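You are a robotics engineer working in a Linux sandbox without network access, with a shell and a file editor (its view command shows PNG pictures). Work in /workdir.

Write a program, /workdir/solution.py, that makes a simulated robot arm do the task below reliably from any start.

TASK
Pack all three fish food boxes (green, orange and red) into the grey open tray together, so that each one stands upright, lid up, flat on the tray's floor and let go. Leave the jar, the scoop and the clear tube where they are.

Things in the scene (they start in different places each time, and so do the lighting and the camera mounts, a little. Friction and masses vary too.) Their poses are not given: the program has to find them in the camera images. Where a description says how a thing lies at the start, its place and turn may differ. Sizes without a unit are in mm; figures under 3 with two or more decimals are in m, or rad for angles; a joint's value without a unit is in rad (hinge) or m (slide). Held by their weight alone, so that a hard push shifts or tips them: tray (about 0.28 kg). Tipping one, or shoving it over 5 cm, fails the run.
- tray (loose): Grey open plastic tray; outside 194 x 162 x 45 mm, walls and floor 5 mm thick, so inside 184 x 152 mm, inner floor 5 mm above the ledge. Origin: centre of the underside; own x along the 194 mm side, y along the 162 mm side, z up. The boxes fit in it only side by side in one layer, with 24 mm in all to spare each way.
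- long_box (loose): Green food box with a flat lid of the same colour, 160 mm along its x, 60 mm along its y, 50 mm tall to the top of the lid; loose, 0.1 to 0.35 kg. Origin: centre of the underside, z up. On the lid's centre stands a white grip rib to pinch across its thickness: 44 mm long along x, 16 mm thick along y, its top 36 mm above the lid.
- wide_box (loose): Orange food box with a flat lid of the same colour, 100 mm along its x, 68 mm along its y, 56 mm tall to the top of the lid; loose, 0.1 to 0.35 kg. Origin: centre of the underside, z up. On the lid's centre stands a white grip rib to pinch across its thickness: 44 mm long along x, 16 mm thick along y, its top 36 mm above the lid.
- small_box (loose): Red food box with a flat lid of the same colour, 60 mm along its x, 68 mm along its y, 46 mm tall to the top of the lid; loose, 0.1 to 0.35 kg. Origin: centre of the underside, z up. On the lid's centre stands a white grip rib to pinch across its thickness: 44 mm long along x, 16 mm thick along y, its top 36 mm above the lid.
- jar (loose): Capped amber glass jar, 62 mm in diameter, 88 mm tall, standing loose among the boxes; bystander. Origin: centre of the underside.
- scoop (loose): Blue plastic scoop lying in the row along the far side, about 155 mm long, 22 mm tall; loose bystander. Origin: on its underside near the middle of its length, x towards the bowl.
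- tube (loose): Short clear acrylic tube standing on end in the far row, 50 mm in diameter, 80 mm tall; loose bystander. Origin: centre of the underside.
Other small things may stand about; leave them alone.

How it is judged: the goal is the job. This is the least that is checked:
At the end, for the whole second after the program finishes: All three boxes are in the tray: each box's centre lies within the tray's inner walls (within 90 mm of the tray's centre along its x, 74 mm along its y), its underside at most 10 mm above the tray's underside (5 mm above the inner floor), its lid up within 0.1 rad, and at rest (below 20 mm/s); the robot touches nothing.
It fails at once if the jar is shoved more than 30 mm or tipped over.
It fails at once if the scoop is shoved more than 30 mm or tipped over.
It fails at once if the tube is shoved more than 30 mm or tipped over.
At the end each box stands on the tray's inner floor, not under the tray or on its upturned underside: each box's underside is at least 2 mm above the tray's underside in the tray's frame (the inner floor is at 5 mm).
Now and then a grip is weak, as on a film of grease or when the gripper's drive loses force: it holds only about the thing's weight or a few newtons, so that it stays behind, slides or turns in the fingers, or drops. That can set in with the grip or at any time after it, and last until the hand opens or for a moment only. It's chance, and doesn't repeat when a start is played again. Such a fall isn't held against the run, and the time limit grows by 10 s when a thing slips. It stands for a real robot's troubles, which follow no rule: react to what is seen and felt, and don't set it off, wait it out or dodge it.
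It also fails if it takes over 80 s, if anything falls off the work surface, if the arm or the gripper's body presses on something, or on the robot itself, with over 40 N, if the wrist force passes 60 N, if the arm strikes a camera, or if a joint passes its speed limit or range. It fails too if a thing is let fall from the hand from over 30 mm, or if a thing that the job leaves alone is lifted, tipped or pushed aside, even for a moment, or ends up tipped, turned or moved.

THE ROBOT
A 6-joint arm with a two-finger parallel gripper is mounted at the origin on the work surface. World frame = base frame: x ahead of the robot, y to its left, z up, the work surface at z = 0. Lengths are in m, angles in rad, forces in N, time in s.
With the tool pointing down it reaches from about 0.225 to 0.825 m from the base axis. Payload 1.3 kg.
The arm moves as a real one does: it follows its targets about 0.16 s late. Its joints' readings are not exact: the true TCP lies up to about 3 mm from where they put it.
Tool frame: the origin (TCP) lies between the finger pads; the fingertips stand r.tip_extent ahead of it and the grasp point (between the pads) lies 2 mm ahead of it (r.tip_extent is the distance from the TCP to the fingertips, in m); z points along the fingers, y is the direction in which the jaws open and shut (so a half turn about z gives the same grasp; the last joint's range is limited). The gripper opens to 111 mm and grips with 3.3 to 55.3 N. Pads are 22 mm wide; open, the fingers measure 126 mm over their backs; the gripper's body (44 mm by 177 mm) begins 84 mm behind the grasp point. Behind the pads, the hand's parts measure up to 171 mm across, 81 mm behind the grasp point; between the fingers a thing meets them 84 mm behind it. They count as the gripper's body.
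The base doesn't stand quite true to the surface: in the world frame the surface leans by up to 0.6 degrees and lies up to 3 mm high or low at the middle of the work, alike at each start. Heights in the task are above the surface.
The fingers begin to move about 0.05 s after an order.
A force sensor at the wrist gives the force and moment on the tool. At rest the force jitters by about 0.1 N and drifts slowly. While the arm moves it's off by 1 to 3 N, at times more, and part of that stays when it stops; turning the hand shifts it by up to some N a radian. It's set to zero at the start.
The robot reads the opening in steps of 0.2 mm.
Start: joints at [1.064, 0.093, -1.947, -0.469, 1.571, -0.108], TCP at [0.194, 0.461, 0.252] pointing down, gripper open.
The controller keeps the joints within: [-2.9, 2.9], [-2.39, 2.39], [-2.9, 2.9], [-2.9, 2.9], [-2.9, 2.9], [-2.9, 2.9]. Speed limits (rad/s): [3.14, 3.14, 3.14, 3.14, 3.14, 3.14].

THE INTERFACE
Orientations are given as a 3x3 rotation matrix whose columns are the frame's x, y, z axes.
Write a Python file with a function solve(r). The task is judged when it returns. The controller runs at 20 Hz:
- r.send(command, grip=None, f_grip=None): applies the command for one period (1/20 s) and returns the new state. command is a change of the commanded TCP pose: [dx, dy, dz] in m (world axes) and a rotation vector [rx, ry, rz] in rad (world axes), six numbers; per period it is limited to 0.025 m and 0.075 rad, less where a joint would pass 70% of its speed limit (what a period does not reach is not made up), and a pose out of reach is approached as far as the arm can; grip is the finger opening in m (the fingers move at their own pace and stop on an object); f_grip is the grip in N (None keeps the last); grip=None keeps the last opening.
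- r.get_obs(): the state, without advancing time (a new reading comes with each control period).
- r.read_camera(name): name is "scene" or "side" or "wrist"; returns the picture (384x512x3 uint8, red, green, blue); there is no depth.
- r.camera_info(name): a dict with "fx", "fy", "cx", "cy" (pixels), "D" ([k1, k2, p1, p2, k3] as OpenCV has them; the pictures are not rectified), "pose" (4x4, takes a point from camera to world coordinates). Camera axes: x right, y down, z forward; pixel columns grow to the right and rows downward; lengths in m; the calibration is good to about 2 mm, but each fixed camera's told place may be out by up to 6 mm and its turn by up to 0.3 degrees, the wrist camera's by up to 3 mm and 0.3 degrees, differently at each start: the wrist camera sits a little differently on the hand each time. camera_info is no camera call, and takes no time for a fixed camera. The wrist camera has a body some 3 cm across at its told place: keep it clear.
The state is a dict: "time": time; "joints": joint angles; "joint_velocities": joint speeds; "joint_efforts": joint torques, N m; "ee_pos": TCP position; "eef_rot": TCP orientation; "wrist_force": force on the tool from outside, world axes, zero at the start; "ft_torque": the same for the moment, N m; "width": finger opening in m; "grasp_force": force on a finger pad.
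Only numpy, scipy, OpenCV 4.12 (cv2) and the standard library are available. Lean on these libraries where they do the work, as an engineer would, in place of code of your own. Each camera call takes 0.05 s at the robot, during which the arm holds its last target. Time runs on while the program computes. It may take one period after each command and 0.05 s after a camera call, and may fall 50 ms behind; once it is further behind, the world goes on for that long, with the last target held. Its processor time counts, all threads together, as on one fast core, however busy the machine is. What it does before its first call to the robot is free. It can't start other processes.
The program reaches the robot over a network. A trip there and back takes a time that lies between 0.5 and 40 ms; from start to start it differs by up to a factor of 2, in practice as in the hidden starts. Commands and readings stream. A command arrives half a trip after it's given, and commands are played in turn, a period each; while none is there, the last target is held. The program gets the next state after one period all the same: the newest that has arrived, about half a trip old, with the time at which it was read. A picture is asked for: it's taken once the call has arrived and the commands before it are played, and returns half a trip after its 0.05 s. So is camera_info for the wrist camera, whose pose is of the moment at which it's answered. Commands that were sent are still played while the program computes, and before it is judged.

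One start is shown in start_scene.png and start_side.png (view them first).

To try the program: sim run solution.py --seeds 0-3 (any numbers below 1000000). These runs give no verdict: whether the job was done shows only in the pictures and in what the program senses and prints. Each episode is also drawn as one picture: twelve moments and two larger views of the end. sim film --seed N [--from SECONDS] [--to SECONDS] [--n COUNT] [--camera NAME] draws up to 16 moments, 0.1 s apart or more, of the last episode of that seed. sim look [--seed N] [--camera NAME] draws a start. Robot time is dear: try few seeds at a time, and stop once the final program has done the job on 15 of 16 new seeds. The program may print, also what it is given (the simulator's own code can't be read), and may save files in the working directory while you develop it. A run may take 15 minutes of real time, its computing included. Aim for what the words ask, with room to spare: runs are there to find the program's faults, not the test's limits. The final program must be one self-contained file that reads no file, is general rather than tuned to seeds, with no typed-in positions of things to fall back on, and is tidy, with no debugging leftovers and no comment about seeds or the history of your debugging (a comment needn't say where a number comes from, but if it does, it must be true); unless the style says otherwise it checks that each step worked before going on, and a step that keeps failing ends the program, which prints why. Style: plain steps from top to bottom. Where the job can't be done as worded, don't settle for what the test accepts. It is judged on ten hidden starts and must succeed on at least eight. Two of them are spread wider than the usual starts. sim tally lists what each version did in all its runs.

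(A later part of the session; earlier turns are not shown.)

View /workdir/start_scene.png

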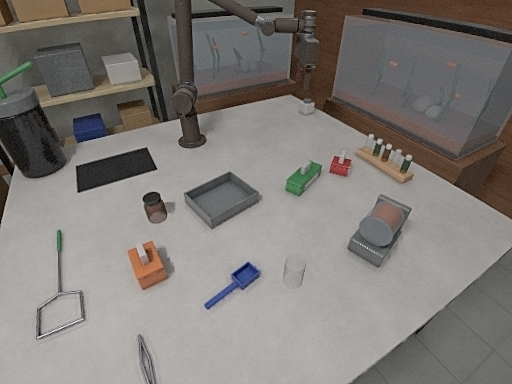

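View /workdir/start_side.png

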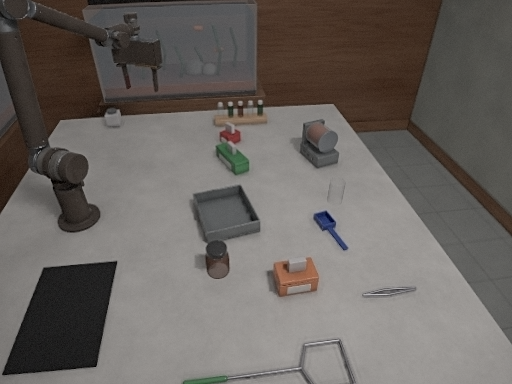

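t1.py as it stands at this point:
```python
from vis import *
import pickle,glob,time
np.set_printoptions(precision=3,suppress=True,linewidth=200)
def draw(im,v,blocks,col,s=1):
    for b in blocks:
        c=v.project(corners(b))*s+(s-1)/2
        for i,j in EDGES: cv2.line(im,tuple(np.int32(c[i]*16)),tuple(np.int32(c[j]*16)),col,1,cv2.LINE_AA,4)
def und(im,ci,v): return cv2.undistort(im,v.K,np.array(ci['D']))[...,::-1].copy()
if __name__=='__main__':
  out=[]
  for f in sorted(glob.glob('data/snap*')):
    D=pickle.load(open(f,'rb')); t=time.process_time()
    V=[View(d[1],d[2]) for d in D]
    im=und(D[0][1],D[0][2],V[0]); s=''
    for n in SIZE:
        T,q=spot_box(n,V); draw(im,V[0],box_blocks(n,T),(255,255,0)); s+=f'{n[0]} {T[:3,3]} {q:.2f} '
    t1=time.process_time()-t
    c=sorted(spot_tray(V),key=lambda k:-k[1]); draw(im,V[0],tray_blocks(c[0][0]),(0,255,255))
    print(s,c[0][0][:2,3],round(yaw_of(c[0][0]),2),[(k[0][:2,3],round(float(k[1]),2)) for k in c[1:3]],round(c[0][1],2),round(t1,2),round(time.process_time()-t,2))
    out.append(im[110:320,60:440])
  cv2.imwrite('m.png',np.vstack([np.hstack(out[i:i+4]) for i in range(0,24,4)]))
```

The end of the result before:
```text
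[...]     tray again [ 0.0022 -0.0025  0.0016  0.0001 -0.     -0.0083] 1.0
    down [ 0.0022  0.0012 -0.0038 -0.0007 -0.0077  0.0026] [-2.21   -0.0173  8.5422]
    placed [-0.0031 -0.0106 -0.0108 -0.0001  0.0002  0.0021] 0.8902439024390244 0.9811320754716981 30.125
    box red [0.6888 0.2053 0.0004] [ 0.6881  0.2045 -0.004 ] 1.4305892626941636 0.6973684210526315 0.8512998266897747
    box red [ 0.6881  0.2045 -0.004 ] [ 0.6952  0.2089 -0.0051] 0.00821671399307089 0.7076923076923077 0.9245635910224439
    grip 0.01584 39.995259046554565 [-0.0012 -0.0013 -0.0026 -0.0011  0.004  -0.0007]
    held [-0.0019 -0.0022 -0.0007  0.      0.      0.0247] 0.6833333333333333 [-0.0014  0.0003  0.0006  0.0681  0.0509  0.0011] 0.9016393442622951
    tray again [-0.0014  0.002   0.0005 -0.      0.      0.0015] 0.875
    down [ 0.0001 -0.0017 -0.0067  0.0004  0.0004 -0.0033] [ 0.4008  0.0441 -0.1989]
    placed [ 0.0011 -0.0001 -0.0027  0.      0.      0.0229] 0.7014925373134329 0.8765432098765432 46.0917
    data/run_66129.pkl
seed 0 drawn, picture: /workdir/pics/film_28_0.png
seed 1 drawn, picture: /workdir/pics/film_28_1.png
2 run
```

```bash
cd /workdir; cat > show.py <<'E'
import sys,pickle,numpy as np,cv2
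np.set_printoptions(precision=4,suppress=True,linewidth=220)
log,pics=pickle.load(open(sys.argv[1],'rb'))
if len(sys.argv)>2:
    a,b=map(float,sys.argv[2:4]); cmd=log[0][2]['ee_pos'].copy()
    for c,k,o in log:
        cmd+=c[:3]
        if a<=o['time']<=b: print('%.2f'%o['time'],(cmd*1e3).round(1),(o['ee_pos']*1e3).round(1),o['wrist_force'].round(1),'w%.1f g%.1f v%.3f'%(o['width']*1e3,o['grasp_force'],abs(o['joint_velocities']).max()))
else:
    im=[cv2.putText(p[1][...,::-1].copy(),'%d %.1f'%(i,p[3]['time']),(5,20),0,.6,(0,255,255),2) for i,p in enumerate(pics) if i>1]
    while len(im)%4: im.append(im[0]*0)
    cv2.imwrite('m.png',np.vstack([np.hstack(im[i:i+4]) for i in range(0,len(im),4)]))
E
python3 show.py data/run_43911.pkl 7.3 8.7; python3 show.py data/run_66129.pkl 5 17.7 ; python3 show.py data/run_66129.pkl
```

View /workdir/m.png

```text
7.32 [ 492.3 -368.1   65.7] [ 494.  -367.2   67.8] [0.3 0.1 0. ] w50.0 g0.0 v0.022
7.37 [ 492.3 -368.1   65.7] [ 494.  -367.3   67.7] [0.2 0.2 0. ] w50.0 g0.0 v0.010
7.42 [ 492.3 -368.1   65.7] [ 494.  -367.3   67.6] [-0.   0.1 -0. ] w50.0 g0.0 v0.005
7.47 [ 492.3 -368.1   65.7] [ 494.1 -367.3   67.6] [ 0.1 -0.   0.1] w47.4 g0.0 v0.002
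7.52 [ 492.3 -368.1   65.7] [ 494.  -367.3   67.6] [ 0.2 -0.   0. ] w41.4 g0.0 v0.001
7.57 [ 492.3 -368.1   65.7] [ 494.  -367.3   67.6] [0.2 0.  0.1] w34.0 g0.0 v0.002
7.62 [ 492.3 -368.1   65.7] [ 494.  -367.3   67.5] [0.2 0.1 0.1] w26.2 g0.0 v0.002
7.67 [ 492.3 -368.1   65.7] [ 494.  -367.3   67.5] [ 0.2  0.1 -0.2] w18.5 g0.0 v0.002
7.72 [ 492.3 -368.1   65.7] [ 493.9 -367.3   67.4] [ 0.6  0.2 -1.2] w15.8 g40.0 v0.013
7.77 [ 492.3 -368.1   65.7] [ 493.9 -367.3   67.4] [-0.   0.3 -0. ] w15.8 g40.0 v0.008
7.82 [ 492.3 -368.1   67.2] [ 493.9 -367.3   67.4] [ 0.   0.5 -0.1] w15.8 g40.0 v0.002
7.87 [ 492.3 -368.1   71.5] [ 493.9 -367.3   67.4] [-0.   0.2  0. ] w15.8 g40.0 v0.001
7.92 [ 492.3 -368.1   78.2] [ 493.8 -367.3   67.4] [-0.2  0.6  0.1] w15.8 g17.4 v0.005
7.97 [ 492.3 -368.1   86.7] [ 493.7 -367.2   67.4] [ 1.4 -1.   0.2] w16.0 g13.6 v0.139
8.02 [ 492.3 -368.1   96.8] [ 492.  -365.2   67.8] [-0.1 -0.9 -2. ] w16.0 g13.2 v0.373
8.07 [ 492.3 -368.1  107.9] [ 490.1 -363.1   70.3] [-0.5  1.1 -2.9] w16.0 g13.1 v0.344
8.12 [ 492.3 -368.1  119.7] [ 489.8 -362.4   77. ] [-0.8  0.8 -1.7] w16.0 g13.1 v0.412
8.17 [ 492.3 -368.1  131.7] [ 490.1 -362.8   86.5] [-1.6  0.2 -1.3] w15.8 g13.1 v0.496
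8.22 [ 492.3 -368.1  143.4] [ 490.3 -363.2   97. ] [-1.1  1.  -1. ] w15.7 g13.1 v0.552
8.27 [ 492.3 -368.1  154.6] [ 490.6 -363.9  108.6] [ 0.8  0.  -0.8] w6.9 g0.0 v0.552
8.32 [ 492.3 -368.1  154.6] [ 491.4 -364.6  121.1] [-0.3 -1.   0.4] w2.5 g0.0 v0.586
8.37 [ 492.3 -368.1  154.6] [ 492.1 -365.2  132.8] [-1.  -1.8  0.6] w0.8 g0.0 v0.424
8.42 [ 492.3 -368.1  154.6] [ 493.  -365.9  141.7] [-0.2 -0.4  2.1] w0.5 g0.0 v0.279
8.47 [ 492.3 -368.1  154.6] [ 492.9 -365.7  146. ] [-0.6 -0.3  0.8] w0.5 g0.0 v0.204
8.52 [ 492.3 -368.1  154.6] [ 492.5 -365.1  147.8] [-0.3  0.6 -0.1] w0.5 g0.0 v0.116
8.57 [ 492.3 -368.1  154.6] [ 492.4 -365.   149. ] [ 0.5  0.  -0.7] w0.5 g0.0 v0.055
8.62 [ 492.3 -368.1  154.6] [ 492.6 -365.4  150.5] [ 0.1 -0.9 -0.5] w0.5 g0.0 v0.033
8.67 [ 492.3 -368.1  154.6] [ 493.1 -365.5  151.8] [ 0.1 -0.5 -0.5] w0.5 g0.0 v0.026
5.00 [491.5 210.1 172. ] [506.8 194.1 174.1] [-1.6 -1.   1.3] w50.0 g0.0 v1.031
5.05 [488.9 214.6 171.4] [503.5 199.8 173.3] [-2.3 -0.5 -0.3] w50.0 g0.0 v0.990
5.10 [486.5 218.9 170.7] [500.4 205.4 172.5] [-0.7  0.6 -0.2] w50.0 g0.0 v0.947
5.15 [484.3 222.7 170.2] [497.2 210.9 171.8] [-0.3 -0.9  0.6] w50.0 g0.0 v0.898
5.20 [482.3 226.2 169.6] [494.2 216.4 171.1] [-1.2 -0.1  0.3] w50.0 g0.0 v0.841
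5.25 [480.5 229.2 169.2] [491.1 221.8 170.5] [-0.6  0.9 -2.3] w50.0 g0.0 v0.779
5.30 [479.  231.7 168.8] [488.2 227.2 169.9] [-1.2 -0.4  0.5] w50.0 g0.0 v0.707
5.35 [477.9 233.8 168.5] [486.1 230.5 169.3] [-0.9 -1.4  0.2] w50.0 g0.0 v0.633
5.40 [477.  235.3 168.3] [484.5 233.1 168.9] [-0.9 -1.  -1. ] w50.0 g0.0 v0.553
5.45 [476.5 236.2 168.2] [482.8 236.1 168.7] [ 0.1 -0.  -0.5] w50.0 g0.0 v0.466
5.50 [476.3 236.5 168.1] [481.3 238.7 168.4] [-0.7 -0.4  0.1] w50.0 g0.0 v0.369
5.55 [476.3 236.5 168.1] [480.4 240.1 168.2] [ 0.4 -0.3  0.5] w50.0 g0.0 v0.226
5.60 [476.3 236.5 168.1] [479.6 241.3 168. ] [-0.3  0.8 -0.3] w50.0 g0.0 v0.142
5.65 [476.3 236.5 168.1] [478.9 241.2 167.8] [-0.3 -0.  -0.6] w50.0 g0.0 v0.075
5.70 [476.3 236.5 168.1] [478.6 240.9 168.1] [-0.5 -0.3 -0.4] w50.0 g0.0 v0.035
5.75 [476.3 236.5 168.1] [478.3 240.9 168.5] [-0.3  0.6 -0.2] w50.0 g0.0 v0.029
5.80 [476.3 236.5 168.1] [478.  240.9 168.8] [-0.3 -0.   0. ] w50.0 g0.0 v0.024
5.85 [476.3 236.5 168.1] [477.8 240.7 169.1] [-0.3 -0.2 -0. ] w50.0 g0.0 v0.019
5.90 [476.3 236.5 168.1] [477.5 240.7 169.3] [-0.6  0.2 -0.1] w50.0 g0.0 v0.015
5.95 [476.3 236.5 168.1] [477.5 240.4 169.5] [-0.8  0.1 -0.3] w50.0 g0.0 v0.018
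6.00 [476.3 236.5 168.1] [477.7 239.9 169.6] [-1.  -0.6  0.2] w50.0 g0.0 v0.017
6.05 [476.3 236.5 168.1] [477.8 239.5 169.7] [-0.3 -0.2  0.2] w50.0 g0.0 v0.014
6.10 [476.3 236.5 168.1] [477.9 239.1 169.8] [-0.5  0.1  0.2] w50.0 g0.0 v0.036
6.15 [476.3 236.5 168.1] [478.  238.8 169.8] [-0.3  0.1 -0.1] w50.0 g0.0 v0.012
6.28 [476.2 236.6 166.4] [478.2 238.2 169.8] [-0.6  0.   0.2] w50.0 g0.0 v0.007
6.33 [476.  236.7 161.8] [478.3 238.  169.8] [-0.6 -0.  -0.2] w50.0 g0.0 v0.023
6.38 [475.7 236.9 155.1] [478.4 238.  169.8] [-0.8  0.3 -0.1] w50.0 g0.0 v0.090
6.42 [475.3 237.1 146.9] [478.6 238.1 169.7] [-0.2  0.3  0.4] w50.0 g0.0 v0.201
6.47 [474.9 237.4 137.9] [479.4 238.5 168.3] [-0.1 -0.1  0.8] w50.0 g0.0 v0.327
6.53 [474.5 237.7 129. ] [479.4 238.4 163.1] [ 0.1 -0.5  1.1] w50.0 g0.0 v0.359
6.58 [474.1 237.9 120.8] [478.7 238.  155.4] [-1.7  0.4  1.1] w50.0 g0.0 v0.445
6.62 [473.8 238.1 114. ] [478.3 238.1 147.4] [ 0.   0.2 -0.5] w50.0 g0.0 v0.495
6.67 [473.5 238.2 109.4] [478.1 238.  139.2] [-1.2 -1.   0.2] w50.0 g0.0 v0.480
6.72 [473.5 238.3 107.7] [477.7 237.9 131.2] [-1.1 -1.4  0.6] w50.0 g0.0 v0.426
6.78 [473.5 238.3 107.7] [477.2 237.7 124.3] [-1.3  0.3 -1.2] w50.0 g0.0 v0.337
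6.83 [473.5 238.3 107.7] [476.8 237.5 119.2] [-0.8  0.  -1.6] w50.0 g0.0 v0.239
6.88 [473.5 238.3 107.7] [476.8 237.6 116.2] [ 0.1  0.  -0.2] w50.0 g0.0 v0.151
6.92 [473.5 238.3 107.7] [477.  237.6 114.3] [-1.1  0.2 -0.2] w50.0 g0.0 v0.086
6.97 [473.5 238.3 107.7] [477.1 237.7 113.1] [-0.8  0.1  0.2] w50.0 g0.0 v0.046
7.03 [473.5 238.3 107.7] [476.9 238.1 112.2] [-0.6 -0.1  0.2] w50.0 g0.0 v0.031
7.08 [473.5 238.3 107.7] [476.6 238.4 111.6] [-0.3  0.   0.7] w50.0 g0.0 v0.023
7.12 [473.5 238.3 107.7] [476.4 238.7 111.1] [-0.6  0.3  0.5] w50.0 g0.0 v0.018
7.17 [473.5 238.3 107.7] [476.2 239.  110.7] [-0.7  0.1 -0.1] w50.0 g0.0 v0.013
7.22 [473.5 238.3 107.7] [476.  239.2 110.3] [-0.5 -0.4 -0.2] w50.0 g0.0 v0.010
7.28 [473.2 238.6 107.5] [475.9 239.4 110.1] [-0.3 -0.6 -0.1] w50.0 g0.0 v0.008
7.33 [472.8 239.3 107.1] [475.7 239.5 109.9] [-0.5 -0.4  0.2] w50.0 g0.0 v0.008
7.38 [472.6 239.6 106.8] [475.6 239.7 109.7] [-0.7 -0.2  0.2] w50.0 g0.0 v0.012
7.42 [472.6 239.6 106.8] [475.4 240.1 109.4] [-0.5 -0.3  0.1] w50.0 g0.0 v0.021
7.47 [472.6 239.6 106.8] [475.  240.6 109.1] [-0.4 -0.1  0.6] w50.0 g0.0 v0.018
7.53 [472.6 239.6 106.8] [474.8 240.9 108.9] [-0.7 -0.1 -0.1] w50.0 g0.0 v0.010
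7.58 [472.6 239.6 106.8] [474.7 241.  108.7] [-0.5 -0.2  0.1] w50.0 g0.0 v0.020
7.62 [472.6 239.6 106.8] [474.7 241.1 108.6] [-0.6  0.   0. ] w50.0 g0.0 v0.008
7.67 [472.6 239.6 106.3] [474.7 241.2 108.6] [-0.4 -0.2  0.1] w50.0 g0.0 v0.004
7.72 [472.6 239.6 104.9] [474.7 241.2 108.6] [-0.3 -0.2  0.1] w50.0 g0.0 v0.003
7.78 [472.7 239.5 102.8] [474.6 241.2 108.4] [-0.4 -0.3  0.5] w50.0 g0.0 v0.015
7.83 [472.7 239.5 100. ] [474.8 241.3 107.9] [-0.6  0.5  1.1] w50.0 g0.0 v0.062
7.88 [472.7 239.5  96.7] [474.8 241.3 106.7] [-0.4  0.1  0.2] w50.0 g0.0 v0.096
7.92 [472.8 239.4  93. ] [474.7 241.2 104.8] [-0.7 -0.6  0.8] w50.0 g0.0 v0.134
7.97 [472.8 239.3  89.2] [474.7 241.2 102.3] [-0.2  0.2  0.8] w50.0 g0.0 v0.169
8.03 [472.9 239.3  85.3] [474.7 241.2  99.2] [-0.8  1.2  0.7] w50.0 g0.0 v0.196
8.07 [472.9 239.2  81.4] [474.7 241.1  95.8] [-1.5  0.5  0.7] w50.0 g0.0 v0.214
8.12 [473.  239.2  77.8] [474.7 241.1  92.2] [ 0.2 -0.1  0.2] w50.0 g0.0 v0.226
8.18 [473.  239.1  74.5] [474.6 241.1  88.4] [-0.6 -0.1  0.3] w50.0 g0.0 v0.230
8.22 [473.1 239.1  71.7] [474.6 241.   84.6] [-0.8  0.2 -0.2] w50.0 g0.0 v0.224
8.28 [473.1 239.   69.5] [474.6 241.   81. ] [-1.1  0.2  0.3] w50.0 g0.0 v0.210
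8.32 [473.1 239.   68.1] [474.6 241.   77.7] [-1.1  0.3 -0.1] w50.0 g0.0 v0.188
8.38 [473.1 239.   67.6] [474.6 241.   74.9] [-0.5 -0.2  1. ] w50.0 g0.0 v0.156
8.43 [473.1 239.   67.6] [474.5 241.   72.6] [-0.3 -0.1  0.1] w50.0 g0.0 v0.118
8.47 [473.1 239.   67.6] [474.5 241.   71. ] [-0.2  0.  -0.7] w50.0 g0.0 v0.079
8.53 [473.1 239.   67.6] [474.6 241.   70.1] [-0.6 -0.1 -0.2] w50.0 g0.0 v0.049
8.57 [473.1 239.   67.6] [474.8 241.1  69.8] [-0.4 -0.  -0. ] w50.0 g0.0 v0.028
8.62 [473.1 239.   67.6] [474.9 241.1  69.6] [-0.2 -0.1  0.1] w50.0 g0.0 v0.013
8.68 [473.1 239.   67.6] [474.9 241.1  69.6] [-0.5 -0.   0.1] w50.0 g0.0 v0.006
8.72 [473.1 239.   67.6] [474.9 241.1  69.5] [-0.4  0.   0.1] w50.0 g0.0 v0.004
8.78 [473.1 239.   67.6] [474.9 241.1  69.5] [-0.5 -0.1 -0. ] w48.2 g0.0 v0.002
8.82 [473.1 239.   67.6] [474.9 241.1  69.5] [-0.5 -0.2  0.2] w42.4 g0.0 v0.002
8.88 [473.1 239.   67.6] [474.9 241.1  69.5] [-0.5 -0.1  0.2] w35.3 g0.0 v0.002
8.93 [473.1 239.   67.6] [474.9 241.1  69.4] [-0.7 -0.   0.1] w27.6 g0.0 v0.001
8.97 [473.1 239.   67.6] [475.3 240.1  69.4] [-1.2 -0.9 -0.2] w19.8 g0.0 v0.343
9.03 [473.1 239.   67.6] [475.8 239.4  69.7] [-0.4 -0.6 -1.4] w15.8 g39.7 v0.195
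9.07 [473.1 239.   67.6] [475.5 239.7  69.5] [-0.4 -0.3 -1. ] w15.8 g39.7 v0.050
9.12 [473.1 239.   69.2] [475.5 239.8  69.4] [-0.8 -0.1  0.9] w15.8 g39.7 v0.022
9.18 [473.1 239.   73.5] [475.5 239.8  69.4] [-0.1 -0.2  0.2] w15.8 g39.7 v0.012
9.22 [473.1 239.   80.1] [475.5 239.8  69.4] [-0.1 -0.2  0.1] w15.8 g39.7 v0.012
9.28 [473.1 239.   88.7] [475.2 239.7  69.5] [1.4 0.9 0.1] w15.8 g39.7 v0.168
9.32 [473.1 239.   98.7] [472.7 238.5  70. ] [-0.4 -0.2 -1.6] w15.8 g39.7 v0.383
9.38 [473.1 239.  109.9] [469.8 237.5  72.6] [-1.6 -1.2 -3.9] w15.8 g39.7 v0.470
9.43 [473.1 239.  121.6] [468.1 237.1  78.1] [-1.3  0.4 -4.2] w15.8 g39.7 v0.494
9.47 [473.1 239.  133.6] [468.5 237.6  87. ] [-1.4 -0.1 -3.9] w15.8 g39.7 v0.559
9.53 [473.1 239.  145.4] [469.4 237.9  97.7] [-1.2 -0.  -3.3] w15.8 g39.7 v0.640
9.57 [473.1 239.  156.5] [469.9 238.1 108.9] [-0.2  1.7 -1. ] w15.8 g39.7 v0.690
9.62 [473.1 239.  166.6] [470.1 238.2 120.2] [-0.9 -1.1 -1.5] w15.8 g39.7 v0.702
9.68 [473.1 239.  175.1] [470.4 238.3 131.6] [ 0.3 -0.5 -2.9] w15.8 g39.7 v0.683
9.72 [473.1 239.  181.8] [470.7 238.5 142.6] [ 0.2 -1.  -2.8] w15.8 g39.7 v0.642
9.78 [473.1 239.  186.1] [471.  238.6 152.9] [-0.5 -0.8 -0.8] w15.8 g39.7 v0.577
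9.82 [473.1 239.  187.6] [471.2 238.7 161.9] [ 0.6  0.3 -0.7] w15.8 g39.7 v0.484
9.88 [473.4 238.6 187.6] [471.3 238.9 169.2] [ 0.1 -0.5 -0.7] w15.8 g39.7 v0.362
9.93 [474.3 237.5 187.6] [471.4 239.  174.4] [-0.7 -0.  -2. ] w15.8 g39.7 v0.259
9.97 [475.8 235.6 187.6] [471.3 239.2 177.7] [-0.7  0.  -2.6] w15.8 g39.7 v0.162
10.03 [477.7 233.1 187.6] [471.6 239.5 180. ] [-0.6  0.3 -2.5] w15.8 g39.7 v0.124
10.07 [480.1 229.9 187.6] [473.  238.6 182. ] [ 0.1  0.4 -2.3] w15.8 g39.7 v0.204
10.12 [483.  226.2 187.6] [475.  236.9 183.6] [ 0.   0.  -1.7] w15.8 g39.7 v0.290
10.18 [486.3 222.  187.6] [477.3 234.8 184.9] [-0.5  1.  -1.4] w15.8 g39.7 v0.375
10.22 [490.  217.2 187.6] [479.6 232.  185.8] [-0.   0.1 -1.4] w15.8 g39.7 v0.462
10.28 [494.  212.  187.6] [482.2 228.5 186.7] [-0.2 -1.4 -1.7] w15.8 g39.7 v0.545
10.32 [498.3 206.4 187.6] [485.2 224.5 187.9] [ 0.7 -1.2 -2.1] w15.8 g39.7 v0.624
10.38 [502.9 200.5 187.6] [488.8 220.1 189.4] [ 0.  -0.1 -2.2] w15.8 g39.7 v0.696
10.43 [507.8 194.3 187.6] [492.9 215.3 190.8] [-0.9 -0.3 -1.5] w15.8 g39.7 v0.763
10.47 [512.8 187.7 187.6] [497.2 210.  191.4] [ 0.5 -0.7 -2.5] w15.8 g39.7 v0.824
10.53 [518.1 181.  187.6] [501.5 204.2 191.4] [-0.6 -1.7 -2.5] w15.8 g39.7 v0.879
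10.57 [523.4 174.1 187.6] [506.  198.1 191.4] [-1.   0.6 -3.7] w15.8 g39.7 v0.928
10.62 [528.9 167.  187.6] [510.9 191.8 191.4] [ 1.4 -0.4 -4.4] w15.8 g39.7 v0.970
10.68 [534.4 159.9 187.6] [516.1 185.3 191.5] [-2.  -0.7 -2.2] w15.8 g39.7 v1.008
10.72 [540.  152.7 187.6] [521.4 178.5 191.5] [-1.9  0.3 -3.1] w15.8 g39.7 v1.042
10.78 [545.5 145.5 187.6] [526.7 171.6 191.5] [-2.4  2.3 -2.6] w15.8 g39.7 v1.070
10.82 [551.1 138.4 187.6] [532.2 164.5 191.5] [-2.6  2.4 -1.5] w15.8 g39.7 v1.091
10.88 [556.5 131.3 187.6] [537.7 157.4 191.5] [-2.1  0.3 -1.5] w15.8 g39.7 v1.106
10.93 [561.9 124.4 187.6] [543.2 150.3 191.5] [ 0.1  0.5 -1.5] w15.8 g39.7 v1.113
10.97 [567.1 117.7 187.6] [548.7 143.1 191.5] [-0.1 -0.1 -1.1] w15.8 g39.7 v1.112
11.03 [572.2 111.2 187.6] [554.2 136.1 191.5] [-3.2 -0.9 -1.7] w15.8 g39.7 v1.104
11.07 [577.  104.9 187.6] [559.6 129.1 191.5] [-3.2  0.5 -0. ] w15.8 g39.7 v1.087
11.12 [581.6  99.  187.6] [564.8 122.3 191.5] [-1.1  0.9 -2.8] w15.8 g39.7 v1.065
11.18 [585.9  93.4 187.6] [569.9 115.7 191.5] [-2. -0. -2.] w15.8 g39.7 v1.034
11.22 [589.9  88.2 187.6] [574.8 109.4 191.5] [-0.9  2.3 -2. ] w15.8 g39.7 v0.994
11.28 [593.6  83.5 187.6] [579.4 103.3 191.5] [-0.3  2.  -2.2] w15.8 g39.7 v0.947
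11.32 [596.9  79.2 187.6] [583.8  97.5 191.5] [-1.4  2.5 -2.5] w15.8 g39.7 v0.891
11.38 [599.8  75.5 187.6] [588.   92.1 191.5] [-0.5  1.  -1.4] w15.8 g39.7 v0.810
11.43 [602.2  72.4 187.6] [591.8  87.  191.5] [-0.8  0.6 -4. ] w15.8 g39.7 v0.738
11.47 [604.2  69.8 187.6] [595.2  82.2 191.5] [-0.4  0.2 -3.8] w15.8 g39.7 v0.661
11.53 [605.6  68.  187.6] [598.3  77.8 191.4] [-0.7 -0.8 -3.3] w15.8 g39.7 v0.578
11.57 [606.5  66.8 187.6] [601.   73.6 191.4] [-1.5  0.6 -2.2] w15.8 g39.7 v0.487
11.62 [606.8  66.4 187.6] [603.3  69.7 191.4] [-1.3  0.  -2.4] w15.8 g39.7 v0.388
11.68 [606.8  66.4 187.6] [605.   66.1 191.4] [-1.4 -0.3 -2.9] w15.8 g39.7 v0.272
11.72 [606.8  66.4 187.6] [606.5  62.8 191.4] [-1.2 -1.  -2. ] w15.8 g39.7 v0.222
11.78 [606.8  66.4 187.6] [607.3  60.2 191.2] [-0.7 -1.3 -2.4] w15.8 g39.7 v0.072
11.82 [606.8  66.4 187.6] [607.9  62.9 190.9] [-0.3  0.9 -2. ] w15.8 g39.7 v0.218
11.88 [606.8  66.4 187.6] [608.   66.  190.5] [-1.8  1.5 -1.6] w15.8 g39.7 v0.081
11.93 [606.8  66.4 187.6] [608.1  66.9 190.2] [-0.6  0.5 -2. ] w15.8 g39.7 v0.137
11.97 [606.8  66.4 187.6] [608.1  67.7 189.9] [-0.7 -0.6 -2.1] w15.8 g39.7 v0.057
12.03 [606.8  66.4 187.6] [608.1  69.3 189.7] [-0.   0.4 -2.4] w15.8 g39.7 v0.199
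12.07 [606.8  66.4 187.6] [608.3  70.7 189.6] [-0.5  2.1 -2.9] w15.8 g39.7 v0.121
12.12 [606.8  66.4 187.6] [608.3  69.  189.5] [-0.5  0.8 -2.9] w15.8 g39.7 v0.111
12.18 [606.8  66.4 187.6] [608.5  67.8 189.4] [-1.1  0.7 -2.3] w15.8 g39.7 v0.027
12.22 [606.8  66.4 187.6] [608.6  67.3 189.4] [-0.9  0.7 -2. ] w15.8 g39.7 v0.011
12.36 [606.7  66.5 185.9] [608.7  67.7 189.3] [-0.8  0.7 -2.5] w15.8 g39.7 v0.063
12.41 [606.6  66.5 181.3] [608.7  68.5 189.3] [-1.2  0.4 -1.8] w15.8 g39.7 v0.077
12.46 [606.3  66.6 174.5] [608.8  69.3 188.9] [-1.1  1.1 -1.7] w15.8 g39.7 v0.035
12.51 [606.   66.8 166.6] [609.4  69.4 187.8] [-2.3  0.8 -1. ] w15.8 g39.7 v0.150
12.56 [605.6  66.9 158.2] [611.4  69.6 186.3] [ 0.1  0.8 -0.8] w15.8 g39.7 v0.321
12.61 [605.3  67.  150.2] [612.3  70.  182.3] [-0.5  1.4 -0.3] w15.8 g39.7 v0.342
12.66 [605.   67.1 143.5] [611.6  69.5 174.7] [-0.6  0.2 -0.5] w15.8 g39.7 v0.345
12.71 [604.8  67.2 138.9] [610.5  69.4 166. ] [-1.7 -0.5 -0.7] w15.8 g39.7 v0.382
12.76 [604.8  67.2 137.1] [609.8  69.5 158.1] [-1.9 -0.  -1. ] w15.8 g39.7 v0.369
12.81 [604.8  67.2 137.1] [609.4  70.  151.5] [-0.9  0.9 -2.9] w15.8 g39.7 v0.295
12.86 [604.8  67.2 137.1] [608.9  70.4 146.5] [-0.8  0.9 -3.4] w15.8 g39.7 v0.211
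12.91 [604.8  67.2 137.1] [608.4  70.3 143.3] [-0.3  0.8 -2.9] w15.8 g39.7 v0.137
12.96 [604.8  67.2 137.1] [608.2  70.1 141.7] [-0.7  0.9 -2.2] w15.8 g39.7 v0.089
13.01 [604.8  67.2 137.1] [608.2  70.2 141.1] [-0.9  0.3 -2.1] w15.8 g39.7 v0.054
13.06 [604.8  67.2 137.1] [608.1  70.3 140.7] [-1.   0.8 -2.2] w15.8 g39.7 v0.026
13.11 [604.8  67.2 137.1] [607.8  70.1 140.3] [-0.9  1.4 -2. ] w15.8 g39.7 v0.019
13.16 [604.8  67.2 137.1] [607.6  69.7 140. ] [-1.2  0.7 -2.1] w15.8 g39.7 v0.015
13.21 [604.8  67.2 137.1] [607.4  69.3 139.7] [-0.8  0.7 -1.8] w15.8 g39.7 v0.010
13.26 [604.6  66.9 136.9] [607.3  69.2 139.6] [-0.8  1.  -2.4] w15.8 g39.7 v0.007
13.31 [604.2  66.2 136.5] [607.2  69.  139.4] [-0.5  1.  -2.2] w15.8 g39.7 v0.006
13.36 [604.   65.9 136.3] [607.   68.8 139.2] [-0.7  0.8 -2.2] w15.8 g39.7 v0.011
13.41 [604.   65.9 136.3] [606.8  68.6 139. ] [-0.9  0.6 -2.5] w15.8 g39.7 v0.034
13.46 [604.   65.9 136.3] [606.5  68.1 138.6] [-0.9  0.4 -2.2] w15.8 g39.7 v0.029
13.51 [604.   65.9 136.3] [606.2  67.7 138.3] [-1.   0.8 -2.2] w15.8 g39.7 v0.021
13.56 [604.   65.9 136.3] [606.1  67.5 138.1] [-0.8  0.8 -2.1] w15.8 g39.7 v0.006
13.61 [604.1  66.  136.5] [606.1  67.4 138.1] [-0.6  0.7 -2.3] w15.8 g39.7 v0.006
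13.66 [604.3  66.3 136.8] [606.1  67.3 138.1] [-0.7  0.9 -2.3] w15.8 g39.7 v0.005
13.71 [604.5  66.4 137. ] [606.1  67.3 138.1] [-0.9  0.8 -2.4] w15.8 g39.7 v0.007
13.76 [604.5  66.4 137. ] [606.1  67.2 138.1] [-0.8  0.8 -2.1] w15.8 g39.7 v0.007
13.81 [604.5  66.4 137. ] [606.1  67.1 138.1] [-0.7  0.7 -2.5] w15.8 g39.7 v0.007
13.86 [604.5  66.4 137. ] [606.1  67.1 138.1] [-0.7  1.  -2.6] w15.8 g39.7 v0.004
13.91 [604.5  66.4 137. ] [606.1  67.  138.1] [-0.7  0.8 -2.4] w15.8 g39.7 v0.002
13.96 [604.5  66.4 137. ] [606.1  67.  138.1] [-0.9  0.9 -2.4] w15.8 g39.7 v0.001
14.01 [604.5  66.4 137. ] [606.1  67.  138.1] [-0.7  0.9 -2.5] w15.8 g39.7 v0.001
14.06 [604.5  66.4 137. ] [606.1  67.  138.1] [-0.7  0.9 -2.5] w15.8 g39.7 v0.002
14.11 [604.5  66.4 136.7] [606.1  67.  138.1] [-0.8  0.8 -2.3] w15.8 g39.7 v0.000
14.16 [604.5  66.5 135.7] [606.1  67.  138.1] [-0.8  1.  -2.2] w15.8 g39.7 v0.001
14.21 [604.5  66.5 134.3] [606.1  67.  138.1] [-0.9  0.9 -2.3] w15.8 g39.7 v0.001
14.26 [604.5  66.5 132.3] [606.2  67.  138.1] [-1.3  0.4 -1.8] w15.8 g39.7 v0.040
14.31 [604.5  66.6 129.8] [606.9  67.  137.8] [-0.7  0.8 -2. ] w15.8 g39.7 v0.058
14.36 [604.5  66.6 127. ] [607.3  67.  137. ] [-1.3  0.6 -1.8] w15.8 g39.7 v0.098
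14.41 [604.6  66.7 123.9] [607.6  67.  135.5] [-1.   1.1 -1.8] w15.8 g39.7 v0.107
14.46 [604.6  66.7 120.5] [607.6  67.  133.2] [-1.1  1.9 -2.5] w15.8 g39.7 v0.123
14.51 [604.6  66.8 116.9] [607.3  67.  130.2] [-1.3  1.5 -3. ] w15.8 g39.7 v0.142
14.56 [604.7  66.8 113.2] [607.1  67.  127. ] [-1.2  1.5 -2.8] w15.8 g39.7 v0.164
14.61 [604.7  66.9 109.3] [607.   67.  123.6] [-0.5  1.1 -2.1] w15.8 g39.7 v0.180
14.66 [604.7  67.  105.5] [607.   67.  120.1] [-0.3  0.5 -1.9] w15.8 g39.7 v0.188
14.71 [604.8  67.  101.7] [607.   67.2 116.4] [-1.   1.  -2.2] w15.8 g39.7 v0.193
14.76 [604.8  67.1  97.9] [606.9  67.6 112.6] [-0.2  1.2 -2.4] w15.8 g39.7 v0.198
14.81 [604.8  67.2  94.3] [606.9  67.9 108.8] [-0.8  0.6 -2.7] w15.8 g39.7 v0.199
14.86 [604.9  67.2  90.9] [606.9  68.  104.9] [-0.7  0.6 -1.2] w15.8 g39.7 v0.198
14.91 [604.9  67.3  87.8] [606.9  68.2 101.2] [-0.6  0.4 -1.8] w15.8 g39.7 v0.191
14.96 [604.9  67.3  85. ] [606.9  68.3  97.6] [-1.3  0.  -2.8] w15.8 g39.7 v0.182
15.01 [604.9  67.4  82.6] [606.8  68.4  94.2] [-0.8 -0.1 -1.7] w15.8 g39.7 v0.172
15.06 [605.   67.4  80.6] [606.9  68.5  91. ] [-0.7  1.2 -2.1] w15.8 g39.7 v0.156
15.11 [605.   67.4  79.1] [606.9  68.6  88.1] [-1.   0.  -2.4] w15.8 g39.7 v0.139
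15.16 [605.   67.4  78.1] [606.9  68.7  85.6] [-1.   0.5 -2.4] w15.8 g39.7 v0.119
15.21 [605.   67.4  77.8] [606.9  68.7  83.5] [-1.3  0.3 -3.1] w15.8 g39.7 v0.096
15.26 [605.   67.4  77.1] [606.8  68.8  81.8] [-0.9  1.1 -2.8] w15.8 g39.7 v0.071
15.31 [605.   67.4  76.4] [606.9  68.8  80.7] [-1.1  1.  -3. ] w15.8 g39.7 v0.055
15.36 [605.   67.4  75.7] [607.   68.8  80. ] [-0.7  0.4 -2.4] w15.8 g39.7 v0.049
15.41 [605.   67.4  75. ] [607.2  68.8  79.4] [-0.6  0.6 -2.1] w15.8 g39.7 v0.041
15.46 [605.   67.4  74.3] [607.2  68.8  78.7] [-1.   0.7 -2.2] w15.8 g39.7 v0.036
15.51 [605.   67.4  73.6] [607.1  68.8  77.9] [-0.7  1.  -2.2] w15.8 g39.7 v0.035
15.56 [605.   67.4  72.9] [607.1  68.8  77.2] [-0.9  0.6 -2.3] w15.8 g39.7 v0.037
15.61 [605.   67.4  72.2] [607.1  68.8  76.5] [-1.   0.6 -2.6] w15.8 g39.7 v0.035
15.66 [605.   67.4  71.5] [607.1  68.8  75.7] [-1.1  1.  -2.5] w15.8 g39.7 v0.036
15.71 [605.   67.4  70.8] [607.1  68.8  75. ] [-1.4  0.7 -2.6] w15.8 g39.7 v0.036
15.76 [605.   67.4  70.1] [607.   68.8  74.3] [-1.   1.1 -2.7] w15.8 g39.7 v0.045
15.81 [605.   67.4  69.4] [607.4  68.9  74.1] [-1.   0.9 -1.5] w15.8 g39.7 v0.229
15.86 [605.   67.4  68.7] [607.9  69.2  74. ] [-1.3  0.5  0.1] w15.8 g39.7 v0.141
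15.91 [605.   67.4  68. ] [608.   69.2  73.8] [-2.4  0.1  2.3] w15.8 g39.7 v0.019
15.96 [605.   67.4  67.3] [608.5  69.3  73.6] [-2.2  0.2  3.4] w15.8 g39.8 v0.141
16.01 [605.9  68.   70. ] [608.8  69.2  73.4] [-2.5 -0.4  5.2] w15.8 g39.9 v0.038
16.06 [606.9  68.7  72.6] [609.   69.2  73.3] [-3.5 -0.3  7.3] w15.8 g40.0 v0.008
16.11 [606.9  68.7  72.6] [608.9  69.1  73.3] [-3.7 -0.6  7.1] w15.8 g39.9 v0.008
16.16 [606.9  68.7  72.6] [608.7  68.5  72.5] [-0.2  1.7  1. ] w17.7 g0.0 v0.269
16.21 [606.9  68.7  72.6] [607.2  67.9  71.8] [-3.4  0.6 -0.6] w23.3 g0.0 v0.125
16.26 [606.9  68.7  72.6] [607.3  67.7  71.6] [-6.6  0.5 12.1] w30.5 g7.6 v0.144
16.31 [606.9  68.7  72.6] [607.4  67.3  71.7] [-3.   0.7  6.9] w38.1 g4.2 v0.157
16.36 [606.9  68.7  72.6] [607.2  67.6  71.7] [-2.7  0.3  3.6] w45.4 g1.8 v0.055
16.41 [606.9  68.7  72.6] [607.3  67.6  71.8] [-2.5  0.1  2.9] w48.3 g1.4 v0.054
16.46 [606.9  68.7  72.6] [607.3  67.6  71.8] [-2.7  0.1  2.8] w49.3 g1.5 v0.029
16.51 [606.9  68.7  72.6] [607.4  67.6  71.8] [-2.8 -0.   2.3] w49.8 g1.3 v0.019
16.56 [606.9  68.7  72.6] [607.5  67.6  71.8] [-2.6  0.2  1.7] w49.8 g1.1 v0.014
16.61 [606.9  68.7  74.3] [607.6  67.7  71.8] [-2.1  0.1  1.4] w50.0 g0.7 v0.010
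16.66 [606.9  68.7  79. ] [607.8  67.8  71.8] [-1.2  0.2  0.3] w50.0 g0.1 v0.042
16.71 [606.9  68.7  86.3] [607.8  68.   71.9] [-1.   0.4  0. ] w50.0 g0.0 v0.078
16.76 [606.9  68.7  95.7] [607.1  68.5  72.2] [-0.9  0.7 -0.6] w50.0 g0.0 v0.191
16.81 [606.9  68.7 106.5] [606.2  68.9  75.1] [-1.3  1.2 -1.6] w50.0 g0.0 v0.263
16.86 [606.9  68.7 118.4] [606.6  69.5  81.7] [-0.4  0.4 -2.1] w50.0 g0.0 v0.346
16.91 [606.9  68.7 130.8] [607.5  70.1  90.9] [ 0.2  0.3 -0.4] w50.0 g0.0 v0.448
16.96 [606.9  68.7 143.2] [607.9  70.5 101. ] [-0.1  0.4  1.8] w50.0 g0.0 v0.535
17.01 [606.9  68.7 155. ] [608.1  70.7 112. ] [-0.4  0.4  0.2] w50.0 g0.0 v0.584
17.06 [606.9  68.7 165.9] [608.4  70.8 123.7] [-1.7  0.6 -1.1] w50.0 g0.0 v0.608
17.11 [606.9  68.7 175.2] [608.7  70.9 135.8] [-1.   0.9 -0.3] w50.0 g0.0 v0.610
17.16 [606.9  68.7 182.5] [609.   70.9 147.7] [-0.1  2.2  0. ] w50.0 g0.0 v0.587
17.21 [606.9  68.7 187.3] [609.2  70.9 158.8] [-1.5  1.5 -1.2] w50.0 g0.0 v0.534
17.26 [606.9  68.7 188.9] [609.4  71.  168.6] [-1.6 -0.5 -0.7] w50.0 g0.0 v0.453
17.31 [606.9  68.7 188.9] [609.5  71.1 176.7] [-0.2  0.1 -0.6] w50.0 g0.0 v0.345
17.36 [606.9  68.7 188.9] [609.6  71.2 182.5] [-0.7 -0.4 -0.6] w50.0 g0.0 v0.235
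17.41 [606.9  68.7 188.9] [609.3  71.3 185.8] [-1.2  0.1  0.1] w50.0 g0.0 v0.148
17.46 [606.9  68.7 188.9] [608.8  71.4 187.1] [-0.7  0.6  0.4] w50.0 g0.0 v0.088
17.51 [606.9  68.7 188.9] [608.4  71.4 187.7] [-0.8  0.7 -0.5] w50.0 g0.0 v0.047
17.56 [606.9  68.7 188.9] [608.2  71.4 188.1] [-0.8  0.9 -0.4] w50.0 g0.0 v0.021
17.61 [606.9  68.7 188.9] [608.2  71.4 188.5] [-1.3  0.8 -0. ] w50.0 g0.0 v0.012
```

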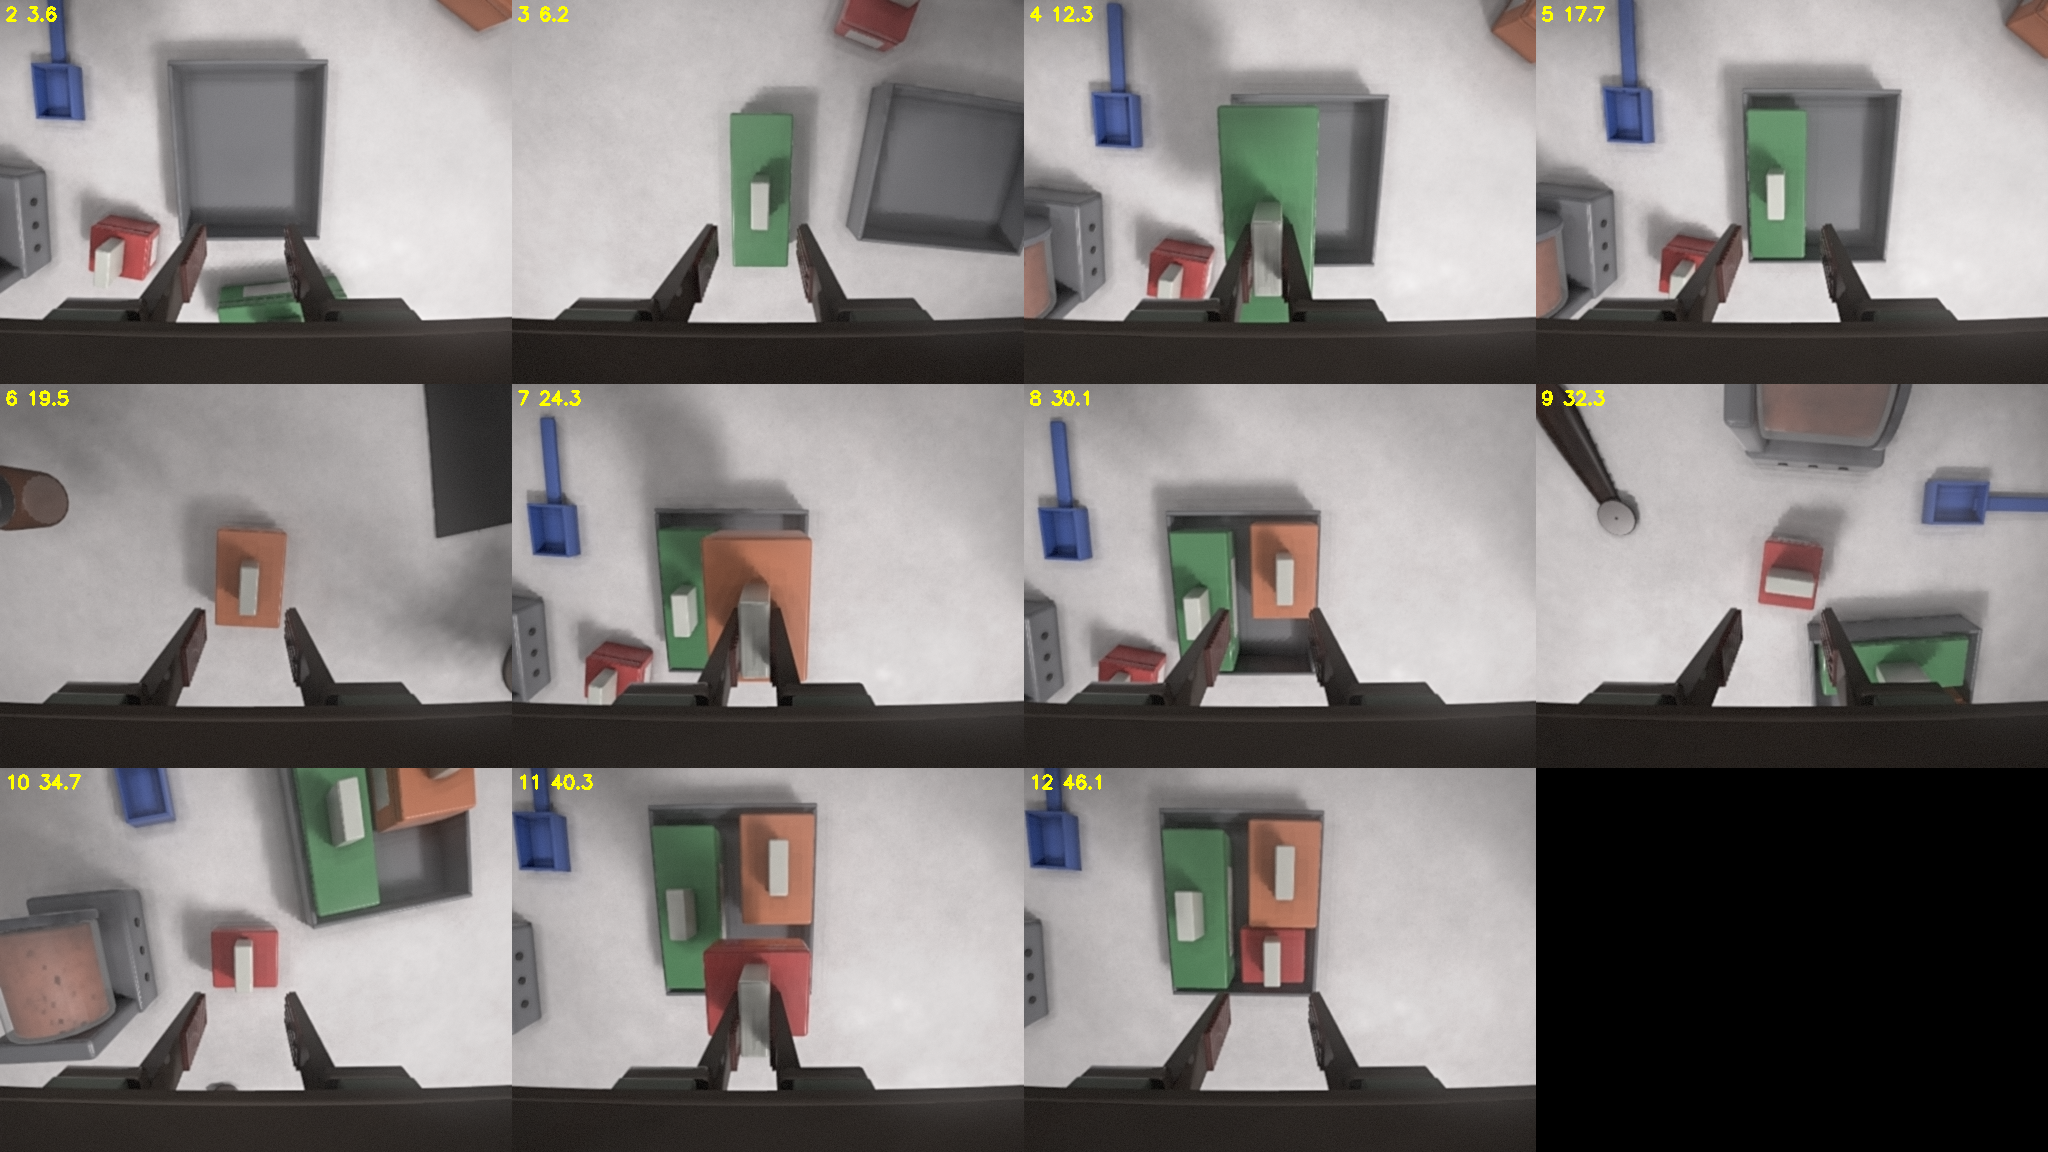

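```bash
cd /workdir; cat > t3.py <<'E'
from t1 import *
log,pics=pickle.load(open('data/run_66129.pkl','rb'))
out=[]
for k,n in((4,'green'),(7,'orange'),(11,'red'),(9,'red'),(10,'red'),(8,'orange')):
    _,im,ci,o=pics[k]; tool=pose(o['ee_pos'],o['eef_rot']); v=View(im,ci,hand_blocks(tool,o['width']))
    held=o['width']<.03
    g=tool@pose([0,0,SIZE[n][2]+.02],np.diag([1.,-1,-1]))
    if not held: g=pose([*tool[:2,3],0],turn(yaw_of(tool)+(1.5 if k==9 else 0)))
    if k==8: g=g@pose([.003,-.008,0])
    T,m=fit(box_edges(n,[]),[v],g,[.01,.01,.005,.001,.001,.1],(16,8,4,3))
    print(k,T[:3,3],m)
    s=4;I=cv2.resize(und(im,ci,v),None,fx=s,fy=s,interpolation=cv2.INTER_CUBIC)
    draw(I,v,box_blocks(n,T),(255,255,0),s)
    p,nn,sh,ok=box_edges(n,[])(v,T,np.arange(-3,3.1,.5))
    for q,g_ in zip(v.project(p)+nn*sh[:,None],ok): cv2.circle(I,tuple(np.int32(q*s+1.5)),3,(0,255,255) if g_ else (255,0,255),-1)
    c=np.int32(v.project(T[:3,3]+[0,0,.05])*s)
    out.append(I[c[1]-440:c[1]+360,c[0]-300:c[0]+300])
cv2.imwrite('m.png',np.vstack([np.hstack(out[:3]),np.hstack(out[3:])]))
E
python3 t3.py
```

View /workdir/m.png

```text
4 [0.611 0.067 0.119] 0.8333333333333334
7 [0.554 0.018 0.116] 0.9117647058823529
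11 [0.536 0.103 0.118] 0.7
9 [ 0.688  0.205 -0.005] 0.75
10 [ 0.695  0.209 -0.004] 0.8
8 [0.544 0.015 0.002] 0.9058823529411765
```

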